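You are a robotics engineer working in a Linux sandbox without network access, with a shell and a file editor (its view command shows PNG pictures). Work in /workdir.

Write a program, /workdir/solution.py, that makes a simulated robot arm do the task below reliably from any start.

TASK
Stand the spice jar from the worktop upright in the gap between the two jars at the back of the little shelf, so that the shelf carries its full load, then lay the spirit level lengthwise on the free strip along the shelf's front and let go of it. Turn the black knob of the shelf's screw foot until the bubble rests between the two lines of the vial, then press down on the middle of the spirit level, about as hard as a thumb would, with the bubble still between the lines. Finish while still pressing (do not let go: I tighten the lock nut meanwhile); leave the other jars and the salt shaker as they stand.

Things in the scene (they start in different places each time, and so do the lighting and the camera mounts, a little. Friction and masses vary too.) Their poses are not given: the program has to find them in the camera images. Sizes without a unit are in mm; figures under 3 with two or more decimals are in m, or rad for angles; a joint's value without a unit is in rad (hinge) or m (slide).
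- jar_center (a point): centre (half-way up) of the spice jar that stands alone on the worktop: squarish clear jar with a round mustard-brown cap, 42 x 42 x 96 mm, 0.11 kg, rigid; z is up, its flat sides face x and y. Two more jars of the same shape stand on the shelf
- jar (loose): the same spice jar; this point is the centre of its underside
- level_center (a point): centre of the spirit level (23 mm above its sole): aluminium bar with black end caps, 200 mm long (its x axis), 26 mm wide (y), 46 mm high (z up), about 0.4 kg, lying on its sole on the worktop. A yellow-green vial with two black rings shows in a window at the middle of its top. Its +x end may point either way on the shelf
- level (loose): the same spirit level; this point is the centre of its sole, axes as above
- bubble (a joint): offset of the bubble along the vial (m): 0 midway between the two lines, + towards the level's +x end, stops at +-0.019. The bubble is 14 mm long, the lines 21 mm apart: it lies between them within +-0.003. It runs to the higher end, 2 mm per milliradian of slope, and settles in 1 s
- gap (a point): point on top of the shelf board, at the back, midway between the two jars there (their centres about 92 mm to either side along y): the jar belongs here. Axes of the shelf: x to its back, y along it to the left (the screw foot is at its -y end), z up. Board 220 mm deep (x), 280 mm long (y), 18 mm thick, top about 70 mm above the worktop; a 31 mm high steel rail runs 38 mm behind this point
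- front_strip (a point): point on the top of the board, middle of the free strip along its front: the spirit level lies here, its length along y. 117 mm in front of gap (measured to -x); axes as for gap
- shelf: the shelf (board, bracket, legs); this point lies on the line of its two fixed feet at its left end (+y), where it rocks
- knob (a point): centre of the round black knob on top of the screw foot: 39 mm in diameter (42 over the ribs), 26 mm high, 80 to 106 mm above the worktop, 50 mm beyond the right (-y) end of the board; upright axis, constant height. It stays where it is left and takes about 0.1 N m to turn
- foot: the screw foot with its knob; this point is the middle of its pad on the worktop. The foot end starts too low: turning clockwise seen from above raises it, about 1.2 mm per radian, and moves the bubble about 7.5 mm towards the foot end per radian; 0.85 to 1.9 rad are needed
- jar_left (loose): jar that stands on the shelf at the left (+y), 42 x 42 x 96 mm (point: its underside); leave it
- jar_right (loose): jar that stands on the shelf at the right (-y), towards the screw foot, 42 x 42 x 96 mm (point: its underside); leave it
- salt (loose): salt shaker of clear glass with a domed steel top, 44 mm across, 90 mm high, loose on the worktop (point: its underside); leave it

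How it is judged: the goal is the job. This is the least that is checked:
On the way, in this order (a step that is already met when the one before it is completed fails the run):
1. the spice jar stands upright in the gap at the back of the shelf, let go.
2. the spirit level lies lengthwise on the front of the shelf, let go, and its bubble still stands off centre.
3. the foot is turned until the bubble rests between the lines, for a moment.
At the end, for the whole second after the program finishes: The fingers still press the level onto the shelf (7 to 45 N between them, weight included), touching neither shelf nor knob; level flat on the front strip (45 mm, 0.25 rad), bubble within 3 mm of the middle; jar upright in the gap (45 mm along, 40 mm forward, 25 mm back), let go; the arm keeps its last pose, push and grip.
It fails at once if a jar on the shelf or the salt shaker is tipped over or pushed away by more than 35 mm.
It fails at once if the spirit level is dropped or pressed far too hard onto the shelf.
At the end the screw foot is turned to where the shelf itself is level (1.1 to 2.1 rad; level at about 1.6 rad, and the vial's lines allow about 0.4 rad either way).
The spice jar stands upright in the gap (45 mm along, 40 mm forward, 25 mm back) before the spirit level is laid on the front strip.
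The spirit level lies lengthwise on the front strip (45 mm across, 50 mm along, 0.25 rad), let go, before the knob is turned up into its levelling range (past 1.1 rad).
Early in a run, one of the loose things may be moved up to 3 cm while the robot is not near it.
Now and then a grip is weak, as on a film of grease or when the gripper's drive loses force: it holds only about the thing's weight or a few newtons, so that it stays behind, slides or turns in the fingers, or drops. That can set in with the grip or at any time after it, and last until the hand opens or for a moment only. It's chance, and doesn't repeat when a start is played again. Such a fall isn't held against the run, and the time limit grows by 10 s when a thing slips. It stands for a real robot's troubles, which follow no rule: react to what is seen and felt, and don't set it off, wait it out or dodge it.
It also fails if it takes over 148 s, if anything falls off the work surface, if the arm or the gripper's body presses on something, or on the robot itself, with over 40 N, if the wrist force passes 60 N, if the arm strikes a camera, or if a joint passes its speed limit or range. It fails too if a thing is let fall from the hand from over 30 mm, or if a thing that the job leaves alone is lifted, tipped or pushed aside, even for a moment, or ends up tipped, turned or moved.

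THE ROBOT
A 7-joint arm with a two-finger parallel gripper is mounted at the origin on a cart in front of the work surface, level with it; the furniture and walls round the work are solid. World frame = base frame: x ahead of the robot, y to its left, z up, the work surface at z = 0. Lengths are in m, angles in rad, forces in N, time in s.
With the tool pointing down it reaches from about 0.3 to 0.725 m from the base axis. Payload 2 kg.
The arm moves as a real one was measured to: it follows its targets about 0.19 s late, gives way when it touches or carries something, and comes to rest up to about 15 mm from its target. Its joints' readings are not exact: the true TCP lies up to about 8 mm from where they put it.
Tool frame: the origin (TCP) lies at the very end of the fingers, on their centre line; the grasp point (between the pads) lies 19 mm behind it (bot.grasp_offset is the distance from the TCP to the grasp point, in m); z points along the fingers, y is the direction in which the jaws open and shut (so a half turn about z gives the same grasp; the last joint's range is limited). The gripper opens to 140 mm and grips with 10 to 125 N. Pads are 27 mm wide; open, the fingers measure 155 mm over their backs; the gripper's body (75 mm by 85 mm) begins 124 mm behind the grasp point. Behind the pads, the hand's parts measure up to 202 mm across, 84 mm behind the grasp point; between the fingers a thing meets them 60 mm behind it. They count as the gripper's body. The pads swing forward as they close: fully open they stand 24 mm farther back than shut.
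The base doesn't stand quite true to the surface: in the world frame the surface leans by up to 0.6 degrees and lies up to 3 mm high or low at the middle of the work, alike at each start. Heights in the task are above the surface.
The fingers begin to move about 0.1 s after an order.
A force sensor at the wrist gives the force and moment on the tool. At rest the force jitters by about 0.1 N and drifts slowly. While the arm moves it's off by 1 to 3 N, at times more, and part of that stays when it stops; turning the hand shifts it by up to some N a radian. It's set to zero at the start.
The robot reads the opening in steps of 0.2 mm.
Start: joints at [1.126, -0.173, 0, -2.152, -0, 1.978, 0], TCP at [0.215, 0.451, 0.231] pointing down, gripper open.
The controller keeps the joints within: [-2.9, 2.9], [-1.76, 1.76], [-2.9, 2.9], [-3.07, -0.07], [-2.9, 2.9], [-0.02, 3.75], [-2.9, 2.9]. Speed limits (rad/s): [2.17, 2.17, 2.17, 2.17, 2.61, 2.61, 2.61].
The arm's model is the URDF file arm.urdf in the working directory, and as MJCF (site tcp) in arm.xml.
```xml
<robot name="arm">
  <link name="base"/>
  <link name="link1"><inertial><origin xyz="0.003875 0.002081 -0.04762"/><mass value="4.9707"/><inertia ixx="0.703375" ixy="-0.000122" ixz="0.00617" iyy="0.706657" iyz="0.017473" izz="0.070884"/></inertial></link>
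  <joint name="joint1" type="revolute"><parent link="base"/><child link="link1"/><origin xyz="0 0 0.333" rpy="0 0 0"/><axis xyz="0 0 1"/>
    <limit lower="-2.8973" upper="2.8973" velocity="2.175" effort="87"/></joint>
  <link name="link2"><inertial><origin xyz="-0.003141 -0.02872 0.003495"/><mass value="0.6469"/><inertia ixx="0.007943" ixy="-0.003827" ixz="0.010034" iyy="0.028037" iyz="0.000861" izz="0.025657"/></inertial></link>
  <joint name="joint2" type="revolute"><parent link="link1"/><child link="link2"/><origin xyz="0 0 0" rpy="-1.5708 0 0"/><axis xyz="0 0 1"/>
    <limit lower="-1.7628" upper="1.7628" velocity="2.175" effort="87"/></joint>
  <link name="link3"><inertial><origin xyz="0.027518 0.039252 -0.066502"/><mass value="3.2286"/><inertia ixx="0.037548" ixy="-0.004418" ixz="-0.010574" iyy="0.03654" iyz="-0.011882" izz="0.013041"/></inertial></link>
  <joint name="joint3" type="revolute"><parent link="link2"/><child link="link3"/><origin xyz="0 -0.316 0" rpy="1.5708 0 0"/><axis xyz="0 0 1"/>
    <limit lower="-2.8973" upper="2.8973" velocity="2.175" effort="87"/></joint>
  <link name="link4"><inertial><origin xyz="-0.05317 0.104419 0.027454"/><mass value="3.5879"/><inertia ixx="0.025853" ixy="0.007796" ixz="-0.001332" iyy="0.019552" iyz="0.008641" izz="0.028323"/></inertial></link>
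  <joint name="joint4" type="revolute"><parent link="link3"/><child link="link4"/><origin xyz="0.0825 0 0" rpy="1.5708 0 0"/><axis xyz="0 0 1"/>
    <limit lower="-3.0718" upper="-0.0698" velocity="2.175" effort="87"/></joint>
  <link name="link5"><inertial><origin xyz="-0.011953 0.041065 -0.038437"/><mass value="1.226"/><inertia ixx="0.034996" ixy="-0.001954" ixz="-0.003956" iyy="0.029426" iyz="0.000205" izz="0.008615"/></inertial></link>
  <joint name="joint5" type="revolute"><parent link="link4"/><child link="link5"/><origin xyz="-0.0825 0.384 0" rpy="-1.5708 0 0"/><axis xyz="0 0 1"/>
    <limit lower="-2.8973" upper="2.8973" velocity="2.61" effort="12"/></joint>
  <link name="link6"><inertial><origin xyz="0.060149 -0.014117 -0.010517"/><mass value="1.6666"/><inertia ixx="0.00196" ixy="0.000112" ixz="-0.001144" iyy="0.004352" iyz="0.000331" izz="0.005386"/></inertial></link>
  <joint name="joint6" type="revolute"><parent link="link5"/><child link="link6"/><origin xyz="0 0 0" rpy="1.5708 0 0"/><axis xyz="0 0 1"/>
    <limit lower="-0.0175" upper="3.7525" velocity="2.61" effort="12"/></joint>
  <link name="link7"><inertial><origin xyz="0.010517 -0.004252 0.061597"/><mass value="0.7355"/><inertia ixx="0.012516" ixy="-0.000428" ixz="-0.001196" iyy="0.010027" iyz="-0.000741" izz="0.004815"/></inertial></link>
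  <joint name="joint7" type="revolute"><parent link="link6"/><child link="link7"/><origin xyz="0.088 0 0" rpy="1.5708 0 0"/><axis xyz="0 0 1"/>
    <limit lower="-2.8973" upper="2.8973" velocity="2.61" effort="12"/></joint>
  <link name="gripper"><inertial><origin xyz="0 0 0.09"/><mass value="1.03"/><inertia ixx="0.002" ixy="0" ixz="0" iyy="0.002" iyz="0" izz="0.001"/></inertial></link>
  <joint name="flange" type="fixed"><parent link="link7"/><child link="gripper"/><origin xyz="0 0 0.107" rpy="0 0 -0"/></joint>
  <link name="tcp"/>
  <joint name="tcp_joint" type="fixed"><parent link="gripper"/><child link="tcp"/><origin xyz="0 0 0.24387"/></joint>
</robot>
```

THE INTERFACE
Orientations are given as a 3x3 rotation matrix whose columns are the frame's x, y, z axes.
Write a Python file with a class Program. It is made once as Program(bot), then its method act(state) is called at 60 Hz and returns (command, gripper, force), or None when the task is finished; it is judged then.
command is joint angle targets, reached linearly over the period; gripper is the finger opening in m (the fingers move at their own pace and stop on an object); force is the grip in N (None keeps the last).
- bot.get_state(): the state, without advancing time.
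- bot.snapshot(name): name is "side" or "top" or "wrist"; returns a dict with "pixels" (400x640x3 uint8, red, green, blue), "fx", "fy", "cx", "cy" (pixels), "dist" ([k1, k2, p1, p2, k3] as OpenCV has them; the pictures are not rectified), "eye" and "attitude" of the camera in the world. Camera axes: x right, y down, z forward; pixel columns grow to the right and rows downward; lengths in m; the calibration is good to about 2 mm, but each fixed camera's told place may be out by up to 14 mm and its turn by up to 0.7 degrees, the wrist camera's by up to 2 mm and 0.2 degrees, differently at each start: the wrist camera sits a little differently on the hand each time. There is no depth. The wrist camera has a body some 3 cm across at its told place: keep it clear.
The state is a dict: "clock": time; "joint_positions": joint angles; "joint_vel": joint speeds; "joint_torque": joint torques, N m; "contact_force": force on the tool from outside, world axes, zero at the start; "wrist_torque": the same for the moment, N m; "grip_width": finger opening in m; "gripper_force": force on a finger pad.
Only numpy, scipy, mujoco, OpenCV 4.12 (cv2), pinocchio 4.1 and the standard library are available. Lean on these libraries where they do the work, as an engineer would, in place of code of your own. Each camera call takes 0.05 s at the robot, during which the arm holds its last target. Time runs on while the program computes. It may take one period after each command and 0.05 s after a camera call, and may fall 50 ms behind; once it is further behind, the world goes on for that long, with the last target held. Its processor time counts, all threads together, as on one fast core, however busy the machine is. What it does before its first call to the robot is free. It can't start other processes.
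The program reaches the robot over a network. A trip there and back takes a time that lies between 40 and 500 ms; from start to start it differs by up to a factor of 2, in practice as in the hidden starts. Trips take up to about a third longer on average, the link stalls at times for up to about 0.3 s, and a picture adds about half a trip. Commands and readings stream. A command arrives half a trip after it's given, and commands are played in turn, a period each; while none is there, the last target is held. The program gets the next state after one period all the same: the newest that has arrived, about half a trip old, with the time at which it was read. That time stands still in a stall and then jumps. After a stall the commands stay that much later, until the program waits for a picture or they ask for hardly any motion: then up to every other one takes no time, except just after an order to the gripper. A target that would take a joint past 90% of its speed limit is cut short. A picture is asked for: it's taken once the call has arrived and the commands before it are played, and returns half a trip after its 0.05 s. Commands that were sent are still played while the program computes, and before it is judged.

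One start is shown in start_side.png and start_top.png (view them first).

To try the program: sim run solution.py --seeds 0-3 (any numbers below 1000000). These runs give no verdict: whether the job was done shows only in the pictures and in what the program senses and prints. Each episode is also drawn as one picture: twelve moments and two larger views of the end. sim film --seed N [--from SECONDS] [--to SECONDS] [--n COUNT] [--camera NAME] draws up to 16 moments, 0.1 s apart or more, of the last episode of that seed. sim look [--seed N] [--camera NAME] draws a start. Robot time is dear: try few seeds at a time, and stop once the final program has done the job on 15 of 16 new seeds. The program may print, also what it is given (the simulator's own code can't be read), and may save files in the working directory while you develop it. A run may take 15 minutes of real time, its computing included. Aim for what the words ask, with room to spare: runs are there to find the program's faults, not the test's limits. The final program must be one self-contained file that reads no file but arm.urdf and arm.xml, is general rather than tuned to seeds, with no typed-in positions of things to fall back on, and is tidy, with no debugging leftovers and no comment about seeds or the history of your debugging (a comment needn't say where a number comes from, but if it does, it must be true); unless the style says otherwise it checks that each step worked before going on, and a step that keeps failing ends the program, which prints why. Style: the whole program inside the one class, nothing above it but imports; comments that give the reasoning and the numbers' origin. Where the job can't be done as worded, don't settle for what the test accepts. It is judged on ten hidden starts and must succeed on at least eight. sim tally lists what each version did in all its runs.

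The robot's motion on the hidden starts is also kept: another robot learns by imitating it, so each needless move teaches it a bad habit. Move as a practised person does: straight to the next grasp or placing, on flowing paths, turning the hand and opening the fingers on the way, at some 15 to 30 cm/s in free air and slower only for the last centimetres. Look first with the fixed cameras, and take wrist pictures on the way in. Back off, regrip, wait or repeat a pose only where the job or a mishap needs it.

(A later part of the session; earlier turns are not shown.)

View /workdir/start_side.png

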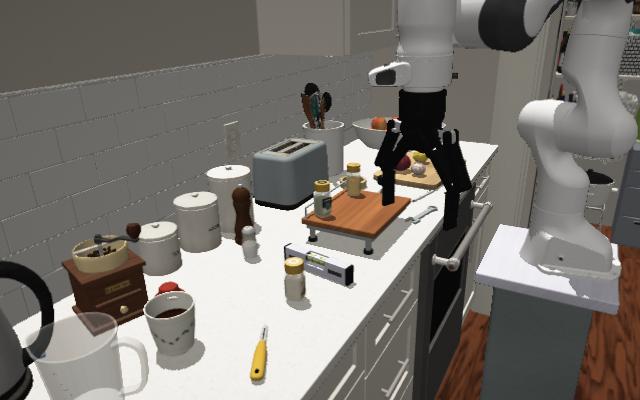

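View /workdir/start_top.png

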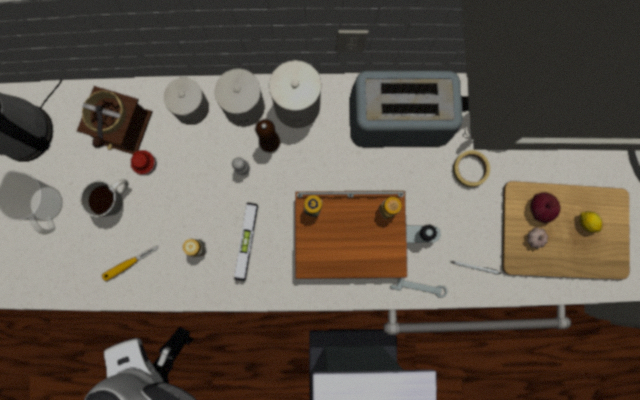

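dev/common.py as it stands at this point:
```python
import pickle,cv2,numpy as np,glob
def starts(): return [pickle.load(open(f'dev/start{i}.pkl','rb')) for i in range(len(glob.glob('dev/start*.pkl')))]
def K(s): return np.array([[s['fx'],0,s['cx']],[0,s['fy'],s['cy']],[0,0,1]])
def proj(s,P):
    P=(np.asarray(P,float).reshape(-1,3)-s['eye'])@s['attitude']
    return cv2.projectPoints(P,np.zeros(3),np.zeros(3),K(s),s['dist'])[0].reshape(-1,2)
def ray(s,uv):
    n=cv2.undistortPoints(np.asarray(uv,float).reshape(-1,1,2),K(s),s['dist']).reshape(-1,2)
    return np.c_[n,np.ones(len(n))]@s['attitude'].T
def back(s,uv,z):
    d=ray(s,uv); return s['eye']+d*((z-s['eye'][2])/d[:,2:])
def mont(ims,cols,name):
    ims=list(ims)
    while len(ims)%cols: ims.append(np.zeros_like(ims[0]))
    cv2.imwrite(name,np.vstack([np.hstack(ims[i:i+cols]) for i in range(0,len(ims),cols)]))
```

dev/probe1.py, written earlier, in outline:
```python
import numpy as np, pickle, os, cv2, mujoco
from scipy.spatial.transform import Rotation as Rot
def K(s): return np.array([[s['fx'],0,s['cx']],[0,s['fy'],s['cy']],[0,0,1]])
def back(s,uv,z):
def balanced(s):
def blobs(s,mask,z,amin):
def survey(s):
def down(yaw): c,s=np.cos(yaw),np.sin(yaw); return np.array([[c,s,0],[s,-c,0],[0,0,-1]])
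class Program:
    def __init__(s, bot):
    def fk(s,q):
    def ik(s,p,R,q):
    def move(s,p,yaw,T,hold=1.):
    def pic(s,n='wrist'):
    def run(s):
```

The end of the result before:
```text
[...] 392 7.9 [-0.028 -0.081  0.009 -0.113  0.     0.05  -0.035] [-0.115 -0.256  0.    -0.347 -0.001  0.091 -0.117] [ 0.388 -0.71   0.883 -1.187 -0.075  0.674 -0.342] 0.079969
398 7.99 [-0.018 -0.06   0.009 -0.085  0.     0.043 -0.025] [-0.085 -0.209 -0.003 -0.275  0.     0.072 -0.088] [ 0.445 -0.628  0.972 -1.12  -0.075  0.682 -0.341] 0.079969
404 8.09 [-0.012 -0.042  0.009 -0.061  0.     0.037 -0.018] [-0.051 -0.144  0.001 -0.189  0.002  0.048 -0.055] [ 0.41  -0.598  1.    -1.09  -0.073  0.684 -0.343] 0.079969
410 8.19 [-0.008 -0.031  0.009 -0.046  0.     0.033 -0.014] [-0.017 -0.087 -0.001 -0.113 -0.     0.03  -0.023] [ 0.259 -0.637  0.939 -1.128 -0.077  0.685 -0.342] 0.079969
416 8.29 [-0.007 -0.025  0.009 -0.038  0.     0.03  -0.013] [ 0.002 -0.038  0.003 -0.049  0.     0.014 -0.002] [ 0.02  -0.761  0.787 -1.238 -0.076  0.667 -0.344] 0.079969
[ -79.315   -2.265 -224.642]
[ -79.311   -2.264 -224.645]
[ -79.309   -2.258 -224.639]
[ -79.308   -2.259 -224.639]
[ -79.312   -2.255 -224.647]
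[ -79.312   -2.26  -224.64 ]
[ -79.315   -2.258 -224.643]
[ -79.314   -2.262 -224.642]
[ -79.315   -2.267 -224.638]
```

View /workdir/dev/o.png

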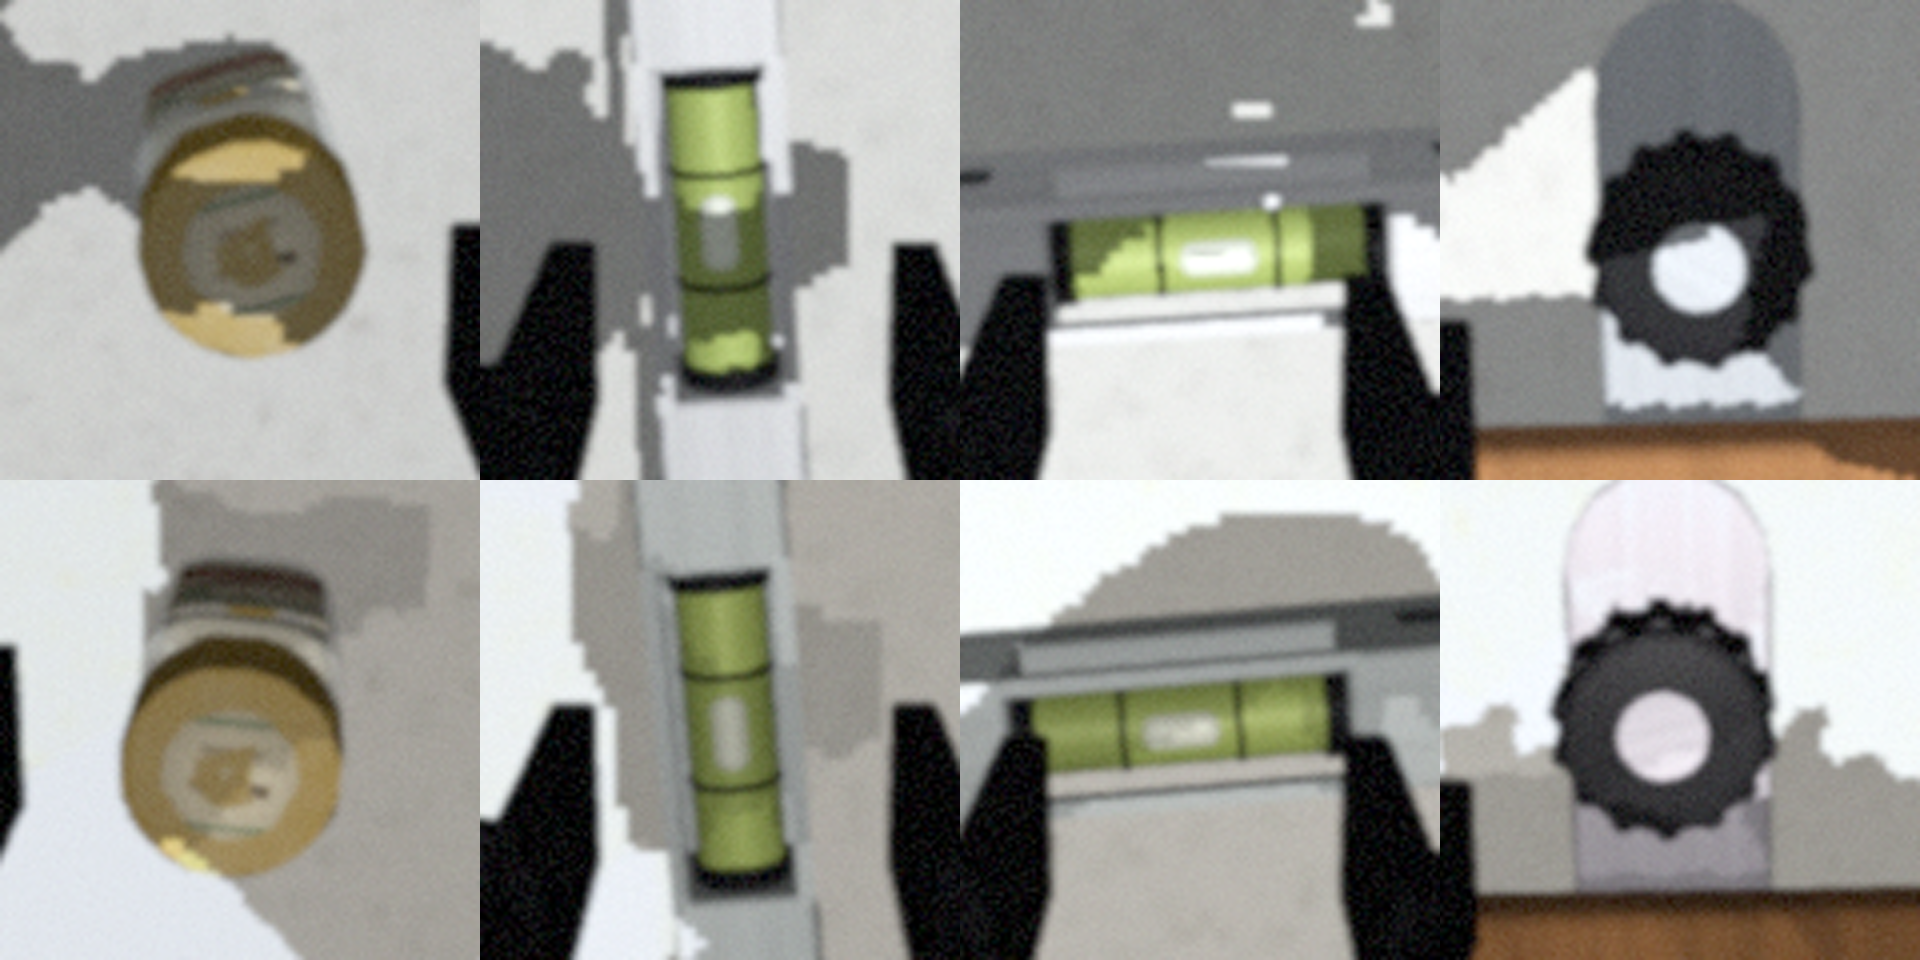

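```bash
cd /workdir; cat > dev/a5.py <<'E'
from common import *
import mujoco
np.set_printoptions(precision=3,suppress=True,linewidth=160)
m=mujoco.MjModel.from_xml_path('arm.xml');d=mujoco.MjData(m)
for k in (0,1):
  log,pics=pickle.load(open(f'dev/p1_{k}.pkl','rb'))
  t=np.array([l[0]['clock'] for l in log]);q=np.array([l[0]['joint_positions'] for l in log]);c=np.array([l[1] for l in log])
  v=np.array([l[0]['joint_vel'] for l in log]);tau=np.array([l[0]['joint_torque'] for l in log])
  G=[];JJ=[]
  for i in range(len(q)):
    d.qpos[:]=q[i];d.qvel[:]=0;mujoco.mj_forward(m,d);G.append(d.qfrc_bias.copy());J=np.zeros((6,7));mujoco.mj_jacSite(m,d,J[:3],J[3:],0);JJ.append(J)
  G=np.array(G);JJ=np.array(JJ);y=tau-G
  res=[]
  for off in (0,.1,.2,.244,.35):
   for lag in range(8,28):
    A=[];b=[]
    for i in range(40,len(q),3):
        if t[i]-t[i-lag-2]>(lag+4)/60: continue
        J=JJ[i].copy(); r=np.array([0,0,off]); J[:3]+=np.cross(J[3:].T,r).T
        e=c[i-lag]-q[i]
        A.append(np.c_[np.diag(e),J[:3].T@J[:3]@e,J[3:].T@J[3:]@e,-np.diag(v[i]),-J[:3].T@J[:3]@v[i],-J[3:].T@J[3:]@v[i],np.eye(7)]);b.append(y[i])
    A=np.vstack(A);b=np.concatenate(b);x=np.linalg.lstsq(A,b,rcond=None)[0];res.append((np.std(A@x-b),off,lag,x))
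  res.sort(key=lambda r:r[0])
  for r in res[:3]:print(r)
  for j in range(7):
    p=(v[:,j]>.03);n=v[:,j]<-.03
    print(j,np.median(y[p,j]) if p.any() else None,np.median(y[n,j]) if n.any() else None)
E
python3 dev/a5.py
```

```text
(np.float64(0.06473211227894163), 0.244, 23, array([ 37.643,  28.717,  28.147,  23.989,  46.832,  25.61 ,   9.984, 392.026,  13.745,   5.551,   7.07 ,  -1.041,   5.398,  -1.615,   2.158,   1.292,  36.851,
         1.852,  -0.067,  -0.042,   0.16 ,  -0.079,   0.006,  -0.02 ,  -0.011]))
(np.float64(0.07617262989851359), 0.244, 24, array([ 45.018,  28.462,  37.033,  24.348, -15.471,  25.225,   8.689, 430.517,  15.927,   5.615,   7.029,  -2.916,   5.215,  -1.243,   1.721,   0.963,  34.705,
         1.906,  -0.031,  -0.043,   0.048,  -0.042,   0.009,  -0.009,  -0.005]))
(np.float64(0.0809128911932247), 0.2, 23, array([  40.897,   36.011,   46.855,   21.79 , -153.727,   26.766,   11.803,  371.699,   11.439,    6.047,    7.9  ,    1.331,    5.238,   -1.129,    2.471,
          1.549,   34.394,    1.52 ,   -0.043,   -0.029,   -0.016,   -0.088,    0.018,    0.014,   -0.017]))
0 None -0.5877008665576178
1 0.9347021206781285 -1.2418590499888253
2 None None
3 0.29470374049758163 -1.4033205125164727
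4 None None
5 0.641417630240424 -0.9979409400914069
6 0.39879916190919984 -0.35945682776590093
(np.float64(0.06488841080025448), 0.244, 21, array([ 36.612,  28.742,  32.973,  24.073,  82.679,  25.626,  10.436, 387.915,  13.313,   5.612,   7.143,  -1.09 ,   5.465,  -1.573,   2.22 ,   1.379,  37.34 ,
         1.827,  -0.075,  -0.052,   0.129,  -0.081,   0.003,  -0.021,  -0.017]))
(np.float64(0.06816825710554351), 0.244, 22, array([ 44.673,  28.533,  39.342,  24.775,   3.96 ,  25.107,   9.212, 426.463,  15.828,   5.734,   7.055,  -4.406,   5.296,  -1.097,   1.761,   1.049,  35.546,
         1.939,  -0.032,  -0.053,   0.037,  -0.038,   0.007,  -0.009,  -0.01 ]))
(np.float64(0.08108447629754378), 0.2, 21, array([ 39.927,  35.977,  58.117,  21.833, -81.405,  27.084,  12.398, 364.799,  10.833,   6.1  ,   7.956,   1.609,   5.267,   0.528,   2.496,   1.662,  34.559,
         1.464,  -0.052,  -0.038,  -0.115,  -0.092,   0.016,   0.01 ,  -0.023]))
0 None -0.4698120803955517
1 1.0114899197461362 -1.2622591343825533
2 None None
3 0.3101110143409329 -1.4090974346556404
4 None None
5 0.6461734393593228 -0.9962874089381788
6 0.3961026378561304 -0.35484278705349925
```

```bash
cd /workdir; cat > dev/a6.py <<'E'
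from common import *
from probe1 import *
from scipy.optimize import least_squares
np.set_printoptions(precision=4,suppress=True,linewidth=160)
log,pics=pickle.load(open(f'dev/p1_0.pkl','rb'))
print([(round(l[0]['clock'],2),round(l[0]['grip_width'],3)) for l in log[:90:5]])
ims=[]
for k in (0,1):
    log,pics=pickle.load(open(f'dev/p1_{k}.pkl','rb'))
    for i in (1,4,6):
        s=pics[i][1];h=balanced(s)
        ims.append(cv2.applyColorMap(np.clip(h[...,0].astype(int)*5,0,255).astype(np.uint8),cv2.COLORMAP_JET)*((h[...,1:2]>60)&(h[...,2:]>35)))
    for i in (1,4,6):
        ims.append(cv2.cvtColor(balanced(pics[i][1])[...,1],cv2.COLOR_GRAY2BGR))
    s=pics[4][1];h=balanced(s)
    print('vial',blobs(s,cv2.morphologyEx(cv2.inRange(h,(31,60,35),(48,255,255)),cv2.MORPH_CLOSE,np.ones((5,5))),.036,100))
    for i in (1,2):
        s=pics[i][1];h=balanced(s)
        print('cap',blobs(s,cv2.inRange(h,(16,80,35),(30,255,255)),.09,500))
mont(ims,3,'dev/o.png')
# jars and knob in the board's frame, from the top camera
for d in starts():
    s=d['top'];B,J,V=survey(s);h=balanced(s);sy=B[3]%np.pi-np.pi/2;R=np.array([[np.cos(sy),-np.sin(sy)],[np.sin(sy),np.cos(sy)]])
    o=[(b[0]-B[0])@R for b in blobs(s,cv2.inRange(h,(19,70,90),(31,255,255)),.16,60) if np.linalg.norm(b[0]-B[0])<.15]
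    kk=[(b[0]-B[0])@R for b in blobs(s,cv2.inRange(h,(0,0,0),(180,255,60)),.1,60) if np.linalg.norm((b[0]-B[0])@R-[0,-.19])<.04]
    print(np.array(o).ravel(),kk)
E
python3 dev/a6.py
```

View /workdir/dev/o.png

```text
[(0.0, 0.14), (0.43, 0.14), (0.53, 0.14), (0.6, 0.14), (0.68, 0.14), (0.77, 0.138), (0.85, 0.118), (0.94, 0.095), (1.02, 0.08), (1.1, 0.08), (1.18, 0.08), (1.27, 0.08), (1.35, 0.08), (1.44, 0.08), (1.52, 0.08), (1.61, 0.08), (1.68, 0.08), (1.77, 0.08)]
vial [(array([0.4646, 0.3304]), 0.05642426300048828, 0.016291046142578126, np.float64(0.040810954657025174))]
cap [(array([0.4843, 0.445 ]), 0.04287845993041992, 0.03920761108398438, np.float64(0.011473688602009976)), (array([0.4282, 0.6149]), 0.08436698913574218, 0.019752120971679686, np.float64(2.0753464099327266))]
cap [(array([0.4938, 0.4592]), 0.04515896224975586, 0.03959848022460938, np.float64(0.01735284557376607)), (array([0.4278, 0.6116]), 0.0826351089477539, 0.019170719146728514, np.float64(2.085814497229501))]
vial [(array([0.4689, 0.3362]), 0.05551351547241211, 0.01672181510925293, np.float64(0.05248307788857048))]
cap [(array([0.5523, 0.4353]), 0.04574444580078125, 0.04007265090942383, np.float64(3.1244462903854817)), (array([0.4354, 0.6148]), 0.08473455810546875, 0.01874790573120117, np.float64(2.0710726355943945))]
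cap [(array([0.5523, 0.4359]), 0.04732351684570312, 0.040262981414794924, np.float64(3.1256670834291738)), (array([0.436 , 0.6113]), 0.08248841857910157, 0.01852559471130371, np.float64(2.0839153970561655))]
[ 0.0663  0.0915  0.0608 -0.091 ] [array([ 0.0033, -0.186 ])]
[ 0.066  -0.0866  0.0694  0.0918] [array([ 0.002 , -0.1896])]
[ 0.0645 -0.0889  0.0691  0.0896] [array([ 0.0017, -0.1916])]
[ 0.0618 -0.0938  0.066   0.0914] [array([ 0.0047, -0.1865])]
[ 0.0677 -0.0917  0.0633  0.0881] [array([ 0.0026, -0.1863])]
[ 0.0645 -0.0867  0.0649  0.093 ] [array([ 0.0028, -0.1848])]
[ 0.059  -0.0933  0.0654  0.0943] []
[ 0.0642  0.091   0.0638 -0.0944] [array([ 0.0033, -0.1883])]
[ 0.0631 -0.0946  0.069   0.0877] [array([ 0.0017, -0.186 ])]
[ 0.0637 -0.0926  0.0702  0.0947] [array([-0.0001, -0.1885])]
[ 0.0665 -0.0893  0.0604  0.0914] [array([ 0.0025, -0.1861])]
[ 0.0663 -0.089   0.0712  0.0884] [array([ 0.0036, -0.1872])]
```

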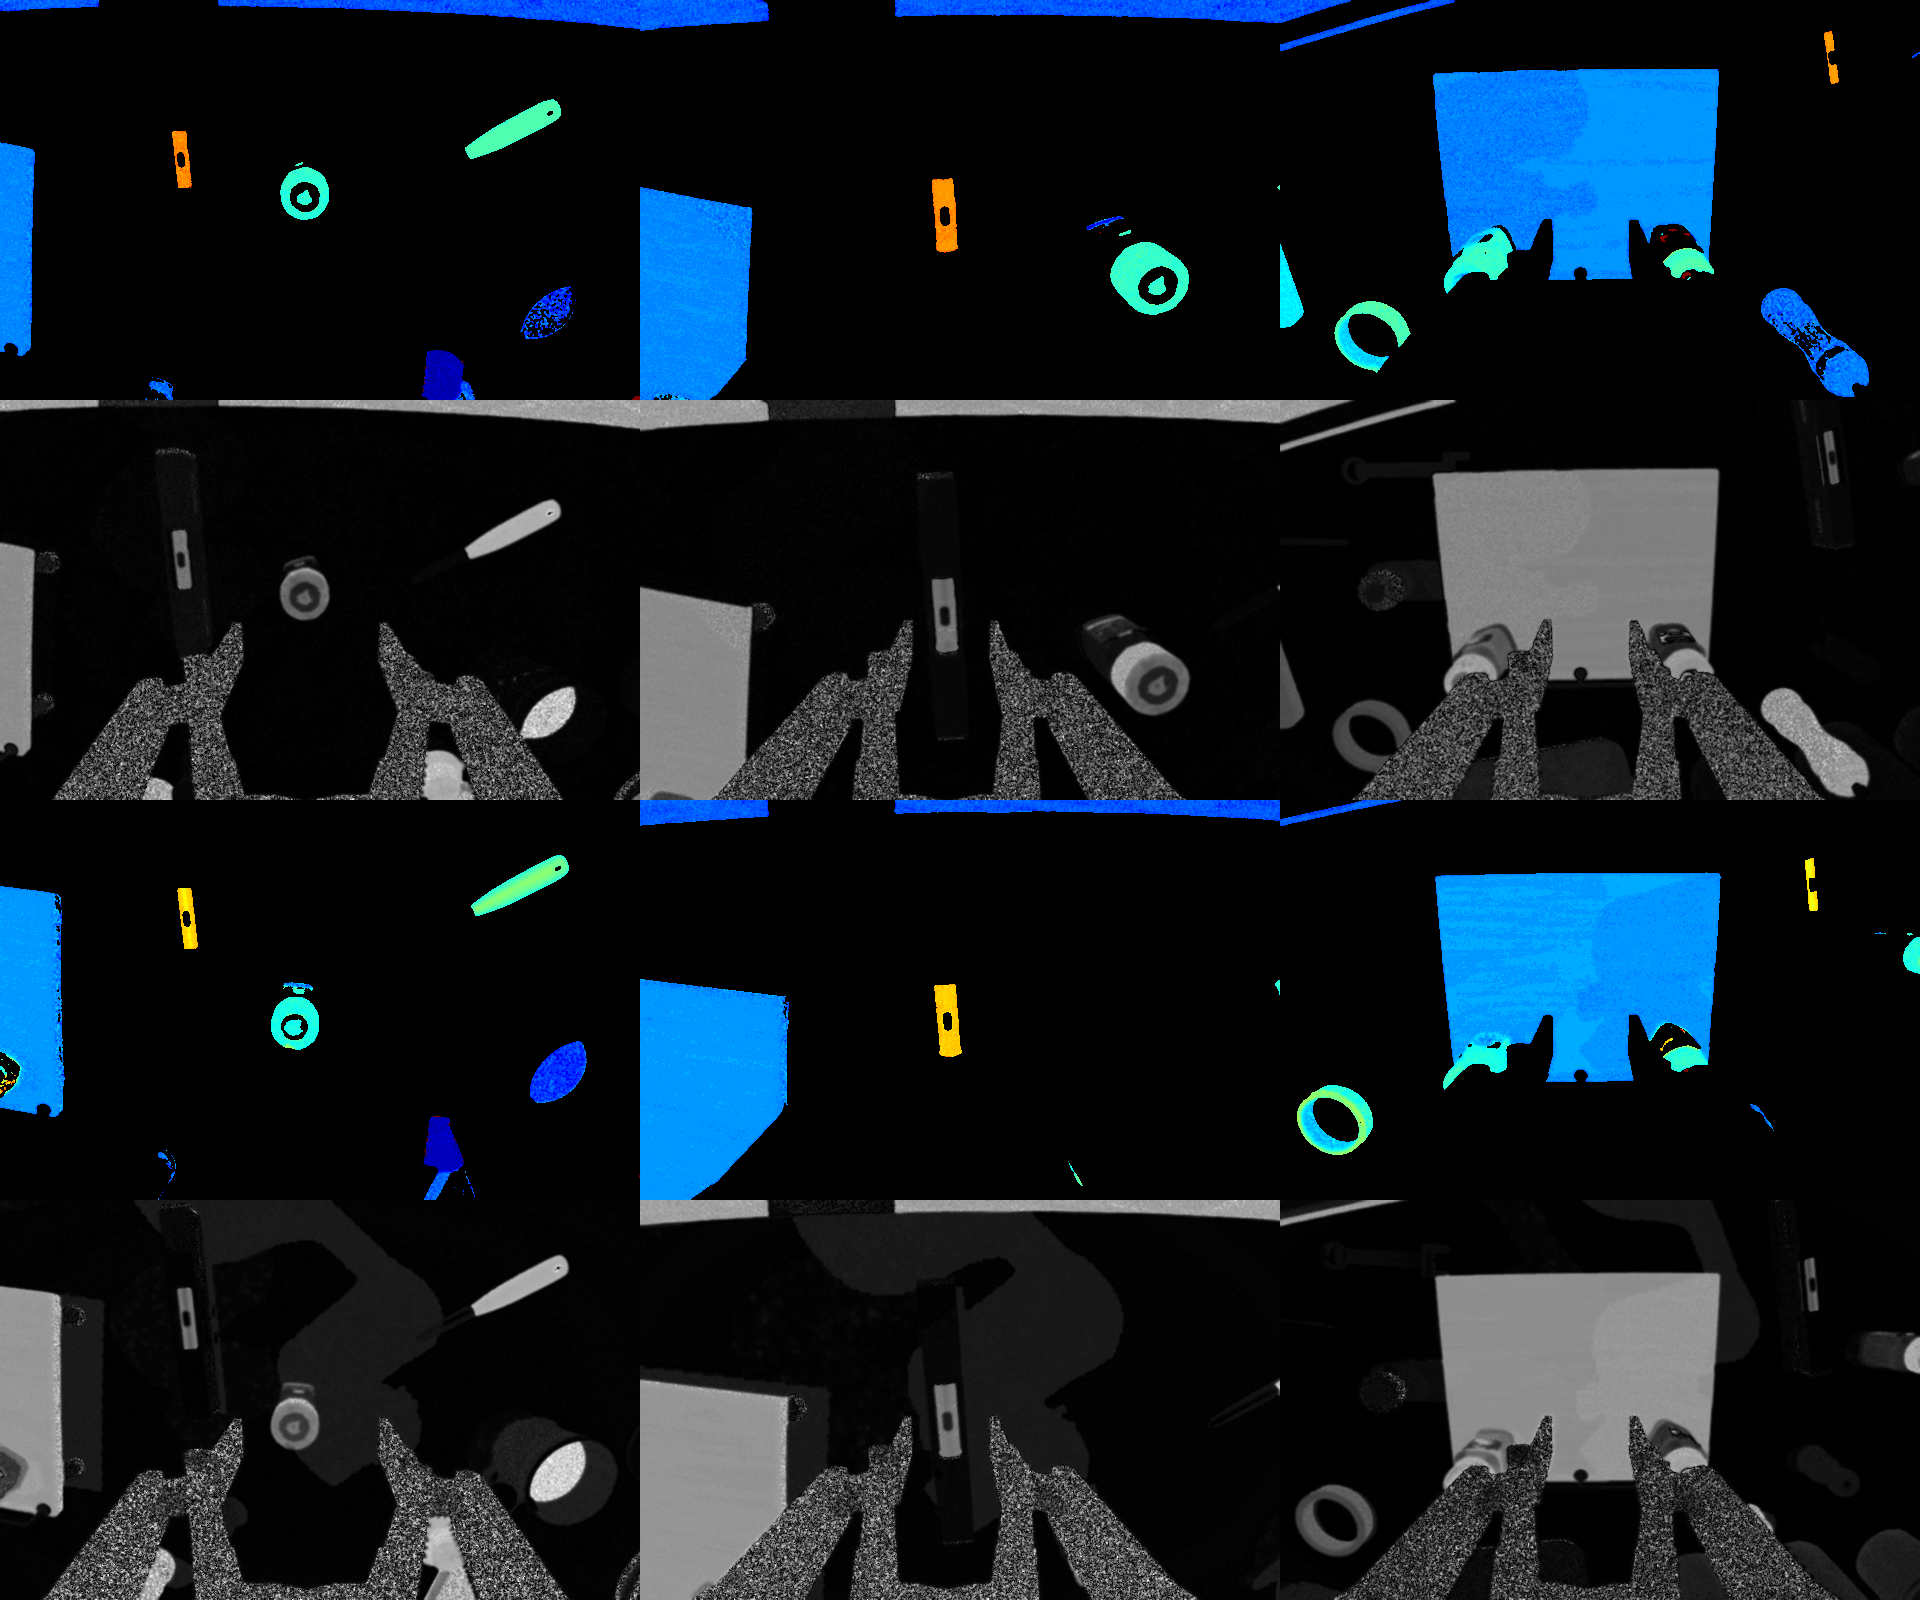

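```bash
cd /workdir; cat > solution.py <<'E'
import cv2
import mujoco
import numpy as np
from scipy.optimize import least_squares
from scipy.spatial.transform import Rotation


class Program:
    DT = 1 / 60
    KQ = np.diag([40., 30, 50, 25, 35, 25, 10])
    DQ = np.diag([4., 6, 5, 5, 3, 2, 1])
    KX = np.diag([400., 400, 400, 15, 15, 15])
    DX = np.diag([37., 37, 37, 2, 2, 2])
    FRICTION = np.array([.45, 1., .7, .8, .4, .75, .35])
    BIAS = np.array([0, -.13, 0, -.55, 0, -.18, 0])

    BOARD = np.array([.220, .280])
    BOARD_TOP = .070
    GAP = (.062, 0)
    STRIP = (-.055, 0)
    KNOB = (0, -.190)
    KNOB_TOP = .106
    JAR_HEIGHT, JAR_WIDTH, JAR_WEIGHT = .096, .042, 1.1
    LEVEL_HEIGHT, LEVEL_WIDTH, LEVEL_WEIGHT = .046, .026, 3.9
    VIAL_AXIS, VIAL_TOP = .036, .043
    BUBBLE_PER_RAD = .0075

    WOOD = (5, 90, 30), (17, 255, 255)
    MUSTARD = (18, 70, 35), (29, 255, 255)
    GREEN = (30, 50, 35), (48, 255, 255)

    class Mishap(Exception):
        pass

    class Failure(Exception):
        pass

    def __init__(self, bot):
        self.bot = bot
        self.model = mujoco.MjModel.from_xml_path("arm.xml")
        self.data = mujoco.MjData(self.model)
        self.state = bot.get_state()
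        self.q = self.state["joint_positions"].copy()
        self.speed = np.zeros(7)
        self.accel = np.zeros(7)
        self.drag = np.zeros(7)
        position, attitude = self.forward(self.q)
        self.pose = np.r_[position, np.arctan2(attitude[1, 0], attitude[0, 0]), 0]
        self.velocity = np.zeros(5)
        self.lift = 0.
        self.opening, self.grip = .14, 40.
        self.held = None
        self.job = self.work()

    def act(self, state):
        self.state = state
        before = self.pose.copy()
        try:
            next(self.job)
        except StopIteration:
            return None
        except self.Failure as why:
            self.say(f"giving up: {why}")
            return None
        self.velocity = (self.pose - before) / self.DT
        return self.command(), self.opening, self.grip

    def say(self, text):
        print(f"{self.state['clock']:5.1f} s  {text}")

    # ---- the job
    def work(self):
        top = self.look("top")
        self.shelf = self.survey_shelf(top)
        self.jar = self.find_jar(top, self.on_shelf((0, .4)), .3)
        self.level = self.find_level(top, self.on_shelf((0, .25)), .3)
        yield from self.stow_jar()
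        yield from self.lay_level()
        yield from self.level_shelf()
        yield from self.press()

    def stow_jar(self):
        self.opening = .095
        yaw = self.shelf[2]
        yield from self.move([self.at(self.jar, .16, yaw), self.at(self.jar, .115, yaw)], join=.6)
        picture = self.look("wrist")
        self.jar = self.find_jar(picture, self.jar, .08)
        yaw = self.jar_yaw(picture, self.jar, yaw)
        self.say(f"jar {self.jar} yaw {yaw:.2f}")
        self.opening = .075
        yield from self.move([self.at(self.jar, self.pose[2], yaw), self.at(self.jar, .045, yaw)], join=.4, speed=.2)
        yield from self.grasp(self.JAR_WIDTH, 40)
        z = self.tcp()[2] + self.BOARD_TOP
        yaw = self.shelf[2]
        yield from self.move([self.at(self.jar, z + .035, self.pose[3]), self.at(self.on_shelf((-.04, 0)), z + .035, yaw)], join=.5, lift=self.JAR_WEIGHT)
        self.shelf = self.fit_shelf(self.look("wrist"))
        gap = self.on_shelf(self.GAP)
        yield from self.move([self.at(gap, z + .03, self.shelf[2]), self.at(gap, z + .008, self.shelf[2])], join=.55, speed=.25)
        yield from self.set_down(z, .062)

    def lay_level(self):
        centre, yaw = self.level
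        yield from self.move([self.at(self.on_shelf((.01, 0)), .19, self.pose[3]), self.at(centre, .17, yaw), self.at(centre, .085, yaw)], join=.55)
        self.look("top")
        centre, yaw = self.find_level(self.look("wrist"), centre, .08)
        self.say(f"level {centre} yaw {yaw:.2f}")
        yield from self.move([self.at(centre, self.pose[2], yaw), self.at(centre, .015, yaw)], join=.4, speed=.2)
        yield from self.grasp(self.LEVEL_WIDTH, 60)
        z = self.tcp()[2] + self.BOARD_TOP
        strip, yaw = self.on_shelf(self.STRIP), self.shelf[2] + np.pi / 2
        yield from self.move([self.at(centre, z + .035, self.pose[3]), self.at(strip, z + .035, yaw), self.at(strip, z + .008, yaw)], join=(.55, .75), lift=self.LEVEL_WEIGHT)
        yield from self.set_down(z, .062)
        yield from self.move([self.at(strip, .14, yaw)])
        picture = self.look("wrist")
        self.level = self.find_level(picture, strip, .06, self.BOARD_TOP)
        self.bubble = self.read_bubble(picture)

    def level_shelf(self):
        turn = self.bubble / self.BUBBLE_PER_RAD
        knob, yaw = self.on_shelf(self.KNOB), self.shelf[2] + np.pi / 4 + turn / 2
        self.opening = .068
        yield from self.move([self.at(knob, .13, yaw)])
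        knob = self.find_knob(self.look("wrist"), knob)
        yield from self.move([self.at(knob, self.pose[2], yaw), self.at(knob, .085, yaw)], join=.3, speed=.2)
        yield from self.grasp(.041, 40)
        yield from self.move([self.at(knob, .085, yaw - turn)], spin=1.2)
        yield from self.wait(.8)
        self.read_bubble(self.look("top"))
        yield from self.release(.062)

    def press(self):
        centre, yaw = self.level[0], self.shelf[2]
        yield from self.move([self.at(self.pose[:2], .14, self.pose[3]), self.at(centre, .135, yaw)], join=.6, opening=(.5, .036))
        picture = self.look("wrist")
        self.level = self.find_level(picture, centre, .06, self.BOARD_TOP)
        self.read_bubble(picture)
        centre = self.level[0]
        top = self.BOARD_TOP + self.LEVEL_HEIGHT
        yield from self.move([self.at(centre, top + .006, yaw)])
        yield from self.touch(top, 2.)
        yield from self.ramp(.5, lift=-12.)
        yield from self.wait(1.)
        self.read_bubble(self.look("wrist"))
        yield
        self.say(f"pressing {self.state['contact_force']}")

    # ---- handling
    def grasp(self, width, force):
        self.opening, self.grip = 0., force
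        for _ in range(120):
            yield
            if self.state["gripper_force"] > .5 * force:
                break
        self.say(f"grip {self.state['grip_width']:.4f} {self.state['gripper_force']:.1f} err {1000 * (self.tcp() - self.pose[:3])}")

    def release(self, opening):
        wider = self.state["grip_width"] + .006
        self.opening, self.held = opening, None
        for _ in range(120):
            yield
            if self.state["grip_width"] > wider:
                break

    def touch(self, z, threshold):
        base = self.state["contact_force"][2]
        while self.state["contact_force"][2] - base < threshold:
            self.pose[2] -= .025 * self.DT
            if self.pose[2] < z - .04:
                raise self.Failure("no contact")
            yield
        self.say(f"contact at {1000 * (self.tcp()[2] - z):.1f} mm, ref {1000 * (self.pose[2] - z):.1f}, F {self.state['contact_force']} base {base:.1f} err {1000 * (self.tcp() - self.pose[:3])}")
        yield from self.ramp(.15, z=self.tcp()[2], lift=-1.)

    def set_down(self, z, opening):
        yield from self.touch(z, max(2., .7 * self.lift))
        self.lift = 0.
        yield from self.release(opening)

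    # ---- motion
    @staticmethod
    def at(xy, z, yaw, pitch=0.):
        return np.r_[xy, z, yaw, pitch]

    @staticmethod
    def ease(u):
        u = np.clip(u, 0, 1)
        return u ** 3 * (10 - 15 * u + 6 * u * u)

    def move(self, stops, join=.5, speed=.33, spin=1.8, lift=None, opening=None):
        origin, lift0 = self.pose.copy(), self.lift
        legs = np.diff([origin, *stops], axis=0)
        length = np.linalg.norm(legs[:, :3], axis=1)
        angle = np.linalg.norm(legs[:, 3:], axis=1)
        spans = np.max([1.875 * length / speed, np.sqrt(5.77 * length / 1.2),
                        1.875 * angle / spin, np.sqrt(5.77 * angle / 6), np.full(len(legs), .2)], axis=0)
        starts = np.r_[0, np.cumsum(spans[:-1] * join)]
        total = (starts + spans).max()
        for t in np.arange(self.DT, total + self.DT, self.DT):
            self.pose = origin + self.ease((t - starts) / spans) @ legs
            if lift is not None:
                self.lift = lift0 + (lift - lift0) * self.ease(t / .25)
            if opening and t > opening[0] * total:
                self.opening = opening[1]
            yield

    def ramp(self, span, z=None, lift=None):
        z0, lift0 = self.pose[2], self.lift
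        for t in np.arange(self.DT, span + self.DT, self.DT):
            if z is not None:
                self.pose[2] = z0 + (z - z0) * self.ease(t / span)
            self.lift = lift0 + (lift - lift0) * self.ease(t / span)
            yield

    def wait(self, span):
        for _ in range(round(span / self.DT)):
            yield

    def forward(self, q):
        self.data.qpos[:] = q
        mujoco.mj_kinematics(self.model, self.data)
        return self.data.site_xpos[0].copy(), self.data.site_xmat[0].reshape(3, 3).copy()

    def tcp(self):
        return self.forward(self.state["joint_positions"])[0]

    def command(self):
        model, data = self.model, self.data
        attitude = Rotation.from_euler("ZXY", [self.pose[3], np.pi, self.pose[4]]).as_matrix()
        q, tip, flange = self.q.copy(), np.zeros((6, 7)), np.zeros((6, 7))
        free = [0, 1, 3, 4, 5, 6]
        for _ in range(3):
            position, now = self.forward(q)
            mujoco.mj_comPos(model, data)
            mujoco.mj_jacSite(model, data, tip[:3], tip[3:], 0)
            error = np.r_[self.pose[:3] - position, Rotation.from_matrix(attitude @ now.T).as_rotvec()]
            jac = tip[:, free]
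            q[free] += np.linalg.solve(jac.T @ jac + 1e-4 * np.eye(6), jac.T @ error)
        step, self.q = q - self.q, q
        self.accel += .5 * (np.clip((step / self.DT - self.speed) / self.DT, -6, 6) - self.accel)
        self.speed = step / self.DT
        self.drag = np.clip(self.drag + step / .002, -1, 1)
        data.qpos[:] = q
        mujoco.mj_forward(model, data)
        mujoco.mj_jacBody(model, data, flange[:3], flange[3:], model.body("gripper").id)
        inertial = np.zeros(7)
        mujoco.mj_mulM(model, data, inertial, self.accel)
        torque = (inertial + (self.DQ + flange.T @ self.DX @ flange) @ self.speed
                  + self.FRICTION * self.drag + self.BIAS + tip[2] * self.lift)
        return q + np.linalg.solve(self.KQ + flange.T @ self.KX @ flange, torque)

    # ---- cameras
    def look(self, name):
        picture = dict(self.bot.snapshot(name))
        picture["K"] = np.array([[picture["fx"], 0, picture["cx"]], [0, picture["fy"], picture["cy"]], [0, 0, 1]])
        pixels = cv2.GaussianBlur(picture["pixels"], (3, 3), 0)
        some = pixels[::6, ::6].reshape(-1, 3).astype(float)
        grey = some[np.ptp(some, axis=1) < .3 * some.max(axis=1)]
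        white = np.median(grey[grey.sum(axis=1) >= np.percentile(grey.sum(axis=1), 60)], axis=0)
        picture["rgb"] = cv2.transform(pixels, np.diag(190 / white))
        picture["hsv"] = cv2.cvtColor(picture["rgb"], cv2.COLOR_RGB2HSV)
        return picture

    @staticmethod
    def to_plane(picture, pixels, z):
        flat = cv2.undistortPoints(np.asarray(pixels, float).reshape(-1, 1, 2), picture["K"], picture["dist"])[:, 0]
        rays = np.c_[flat, np.ones(len(flat))] @ picture["attitude"].T
        return picture["eye"][:2] + rays[:, :2] * (z - picture["eye"][2]) / rays[:, 2:]

    @staticmethod
    def to_pixels(picture, xy, z):
        xy = np.reshape(xy, (-1, 2))
        local = (np.c_[xy, np.full(len(xy), z)] - picture["eye"]) @ picture["attitude"]
        return cv2.projectPoints(local, np.zeros(3), np.zeros(3), picture["K"], picture["dist"])[0][:, 0]

    @staticmethod
    def axes(yaw):
        return np.array([[np.cos(yaw), np.sin(yaw)], [-np.sin(yaw), np.cos(yaw)]])

    @staticmethod
    def nearest_angle(angle, near, period=np.pi):
        return near + (angle - near + period / 2) % period - period / 2

    def on_shelf(self, local):
        return self.shelf[:2] + np.asarray(local) @ self.axes(self.shelf[2])

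    def blobs(self, picture, mask, z, least=25):
        found = []
        for outline in cv2.findContours(mask, cv2.RETR_EXTERNAL, cv2.CHAIN_APPROX_NONE)[0]:
            if cv2.contourArea(outline) < least:
                continue
            points = self.to_plane(picture, outline, z)
            centre, size, angle = cv2.minAreaRect((1000 * points).astype(np.float32))
            found.append({"outline": outline[:, 0], "points": points, "centre": np.array(centre) / 1000,
                          "length": max(size) / 1000, "width": min(size) / 1000,
                          "angle": np.radians(angle + 90 * (size[0] < size[1]))})
        return found

    def survey_shelf(self, picture):
        mask = cv2.inRange(picture["hsv"], self.WOOD[0], self.MUSTARD[1])
        board = min(self.blobs(picture, mask, self.BOARD_TOP, 1000),
                    key=lambda b: abs(b["width"] - self.BOARD[0]) + abs(b["length"] - self.BOARD[1]))
        return np.r_[board["centre"], self.nearest_angle(board["angle"] + np.pi / 2, 0)]

    def fit_shelf(self, picture):
        hsv = picture["hsv"]
        mask = cv2.morphologyEx(cv2.inRange(hsv, *self.WOOD), cv2.MORPH_OPEN, np.ones((3, 3)))
        beside_worktop = cv2.dilate(cv2.inRange(hsv, (0, 0, 45), (180, 50, 255)), np.ones((5, 5)))
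        pixels = np.vstack([c[::2, 0] for c in cv2.findContours(mask, cv2.RETR_EXTERNAL, cv2.CHAIN_APPROX_NONE)[0]])
        pixels = pixels[beside_worktop[pixels[:, 1], pixels[:, 0]] > 0]
        eye = picture["eye"]
        slopes = (self.to_plane(picture, pixels, 0) - eye[:2]) / eye[2]

        def local(guess):
            return (eye[:2] + slopes * (eye[2] - guess[3]) - guess[:2]) @ self.axes(guess[2]).T

        def off_edge(guess):
            return (np.abs(local(guess)) - self.BOARD / 2).max(axis=1)

        guess = np.r_[self.shelf, self.BOARD_TOP]
        slopes = slopes[(np.abs(off_edge(guess)) < .045) & (local(guess)[:, 0] < .07)]
        for scale in (.01, .001):
            guess = least_squares(off_edge, guess, loss="cauchy", f_scale=scale, max_nfev=15).x
        good = np.abs(off_edge(guess)) < .002
        self.say(f"shelf {self.shelf} -> {guess} inliers {good.sum()}/{len(good)}")
        return guess[:3]

    def find_jar(self, picture, near, within):
        mask = cv2.morphologyEx(cv2.inRange(picture["hsv"], *self.MUSTARD), cv2.MORPH_OPEN, np.ones((2, 2)))
        caps = [b["centre"] for b in self.blobs(picture, mask, .089)
                if .032 < b["width"] < .048 and b["length"] < .056 and np.linalg.norm(b["centre"] - near) < within]
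        return min(caps, key=lambda c: np.linalg.norm(c - near))

    def jar_yaw(self, picture, centre, near):
        return near

    def find_level(self, picture, near, within, floor=0.):
        mask = cv2.inRange(picture["hsv"], *self.GREEN)
        mask = cv2.morphologyEx(mask, cv2.MORPH_CLOSE, np.ones((7, 7)))
        vials = [b for b in self.blobs(picture, mask, floor + self.VIAL_AXIS)
                 if .03 < b["length"] < .066 and b["width"] < .024 and np.linalg.norm(b["centre"] - near) < within]
        vial = max(vials, key=lambda b: b["length"])
        return vial["centre"], self.nearest_angle(vial["angle"], 0)

    def find_knob(self, picture, near):
        value = picture["hsv"][..., 2]
        mask = cv2.inRange(value, 0, 60)
        self.say(f"knob {near}")
        return near

    def read_bubble(self, picture):
        centre, yaw = self.find_level(picture, self.level[0], .06, self.BOARD_TOP)
        yaw = self.nearest_angle(yaw, self.shelf[2] + np.pi / 2)
        along, across = np.arange(-.032, .0321, .00025), np.arange(-.008, .0081, .001)
        grid = centre + np.stack(np.meshgrid(along, across), -1) @ self.axes(yaw)
        pixels = self.to_pixels(picture, grid, self.BOARD_TOP + self.VIAL_AXIS).reshape(*grid.shape).astype(np.float32)
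        strip = cv2.remap(picture["rgb"], pixels, None, cv2.INTER_LINEAR).astype(float)
        pale = strip[..., 2] / (strip[..., 1] + 1)
        box = cv2.blur(pale, (52, 4))[4:-4, 48:-48]
        row, col = np.unravel_index(box.argmax(), box.shape)
        offset = along[48 + col]
        self.say(f"bubble {1000 * offset:.1f} mm, level at {centre} {yaw:.2f}")
        return offset
E
cat > dev/rec.py <<'E'

import pickle as _pk, os as _os, time as _tm
_Base = Program
class Program(_Base):
    def __init__(s, bot):
        np.set_printoptions(precision=4, suppress=True)
        s._log=[]; s._pics=[]
        super().__init__(bot)
    def look(s, name):
        p=super().look(name)
        s._pics.append((name,{k:v for k,v in p.items() if k not in('hsv','rgb')},len(s._log),getattr(s,'shelf',None)))
        return p
    def act(s, st):
        try: r=super().act(st)
        except Exception:
            import traceback; print(traceback.format_exc()[-900:]); r=None
        if r is None:
            i=0
            while _os.path.exists(f'dev/r{i}.pkl'): i+=1
            _pk.dump((s._log,s._pics),open(f'dev/r{i}.pkl','wb')); print('saved',i)
        else: s._log.append((st,r,s.pose.copy(),s.lift))
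        return r
E
cat > dev/go.sh <<'E'
cd /workdir; cat solution.py dev/rec.py $2 > dev/trial.py; sim run dev/trial.py --seeds $1
E
sh dev/go.sh 0
```

```text
seed 0: ran (29.22 s)
  peaks (forces smoothed over 0.04 s; joint_speed as a share of its limit): {'wrist_N': 11.29, 'joint_speed': 0.81}
  printed:
      1.9 s  jar [0.4849 0.4464] yaw -0.21
      3.7 s  grip 0.0449 29.7 err [ 1.7968 -2.3733 -0.2648]
      6.3 s  shelf [ 0.5278  0.0487 -0.2069] -> [ 0.5287  0.0371 -0.2012  0.064 ] inliers 349/349
      7.7 s  contact at 32.8 mm, ref 6.3, F [ 1.8635 -1.5964  0.5312] base -1.9 err [-28.001    9.2989  26.4235]
     10.4 s  level [0.4646 0.3299] yaw 0.07
     12.7 s  grip 0.0241 58.6 err [ 0.8099 -0.0169  0.2785]
     14.8 s  contact at 32.7 mm, ref 6.3, F [-0.2169 -1.0779 -0.7256] base -3.5 err [ 0.4352 15.3145 26.3188]
     15.7 s  bubble 11.3 mm, level at [0.4733 0.045 ] 1.33
     17.4 s  knob [ 0.4907 -0.1491]
     18.9 s  grip 0.0367 40.3 err [-4.989   1.6214 -2.8902]
     22.1 s  bubble -3.2 mm, level at [0.4778 0.048 ] 1.33
     24.4 s  bubble -3.2 mm, level at [0.4753 0.0402] 1.34
     25.4 s  contact at 17.3 mm, ref 1.4, F [ 0.9502 -0.7669  2.1073] base 0.0 err [-1.6845  2.7711 15.8937]
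     26.9 s  bubble 1.0 mm, level at [0.4739 0.0366] 1.38
     27.6 s  pressing [ 1.6154 -1.7056 -0.0144]
    saved 0
seed 0 drawn, picture: /workdir/pics/film_15_0.png
1 run
```

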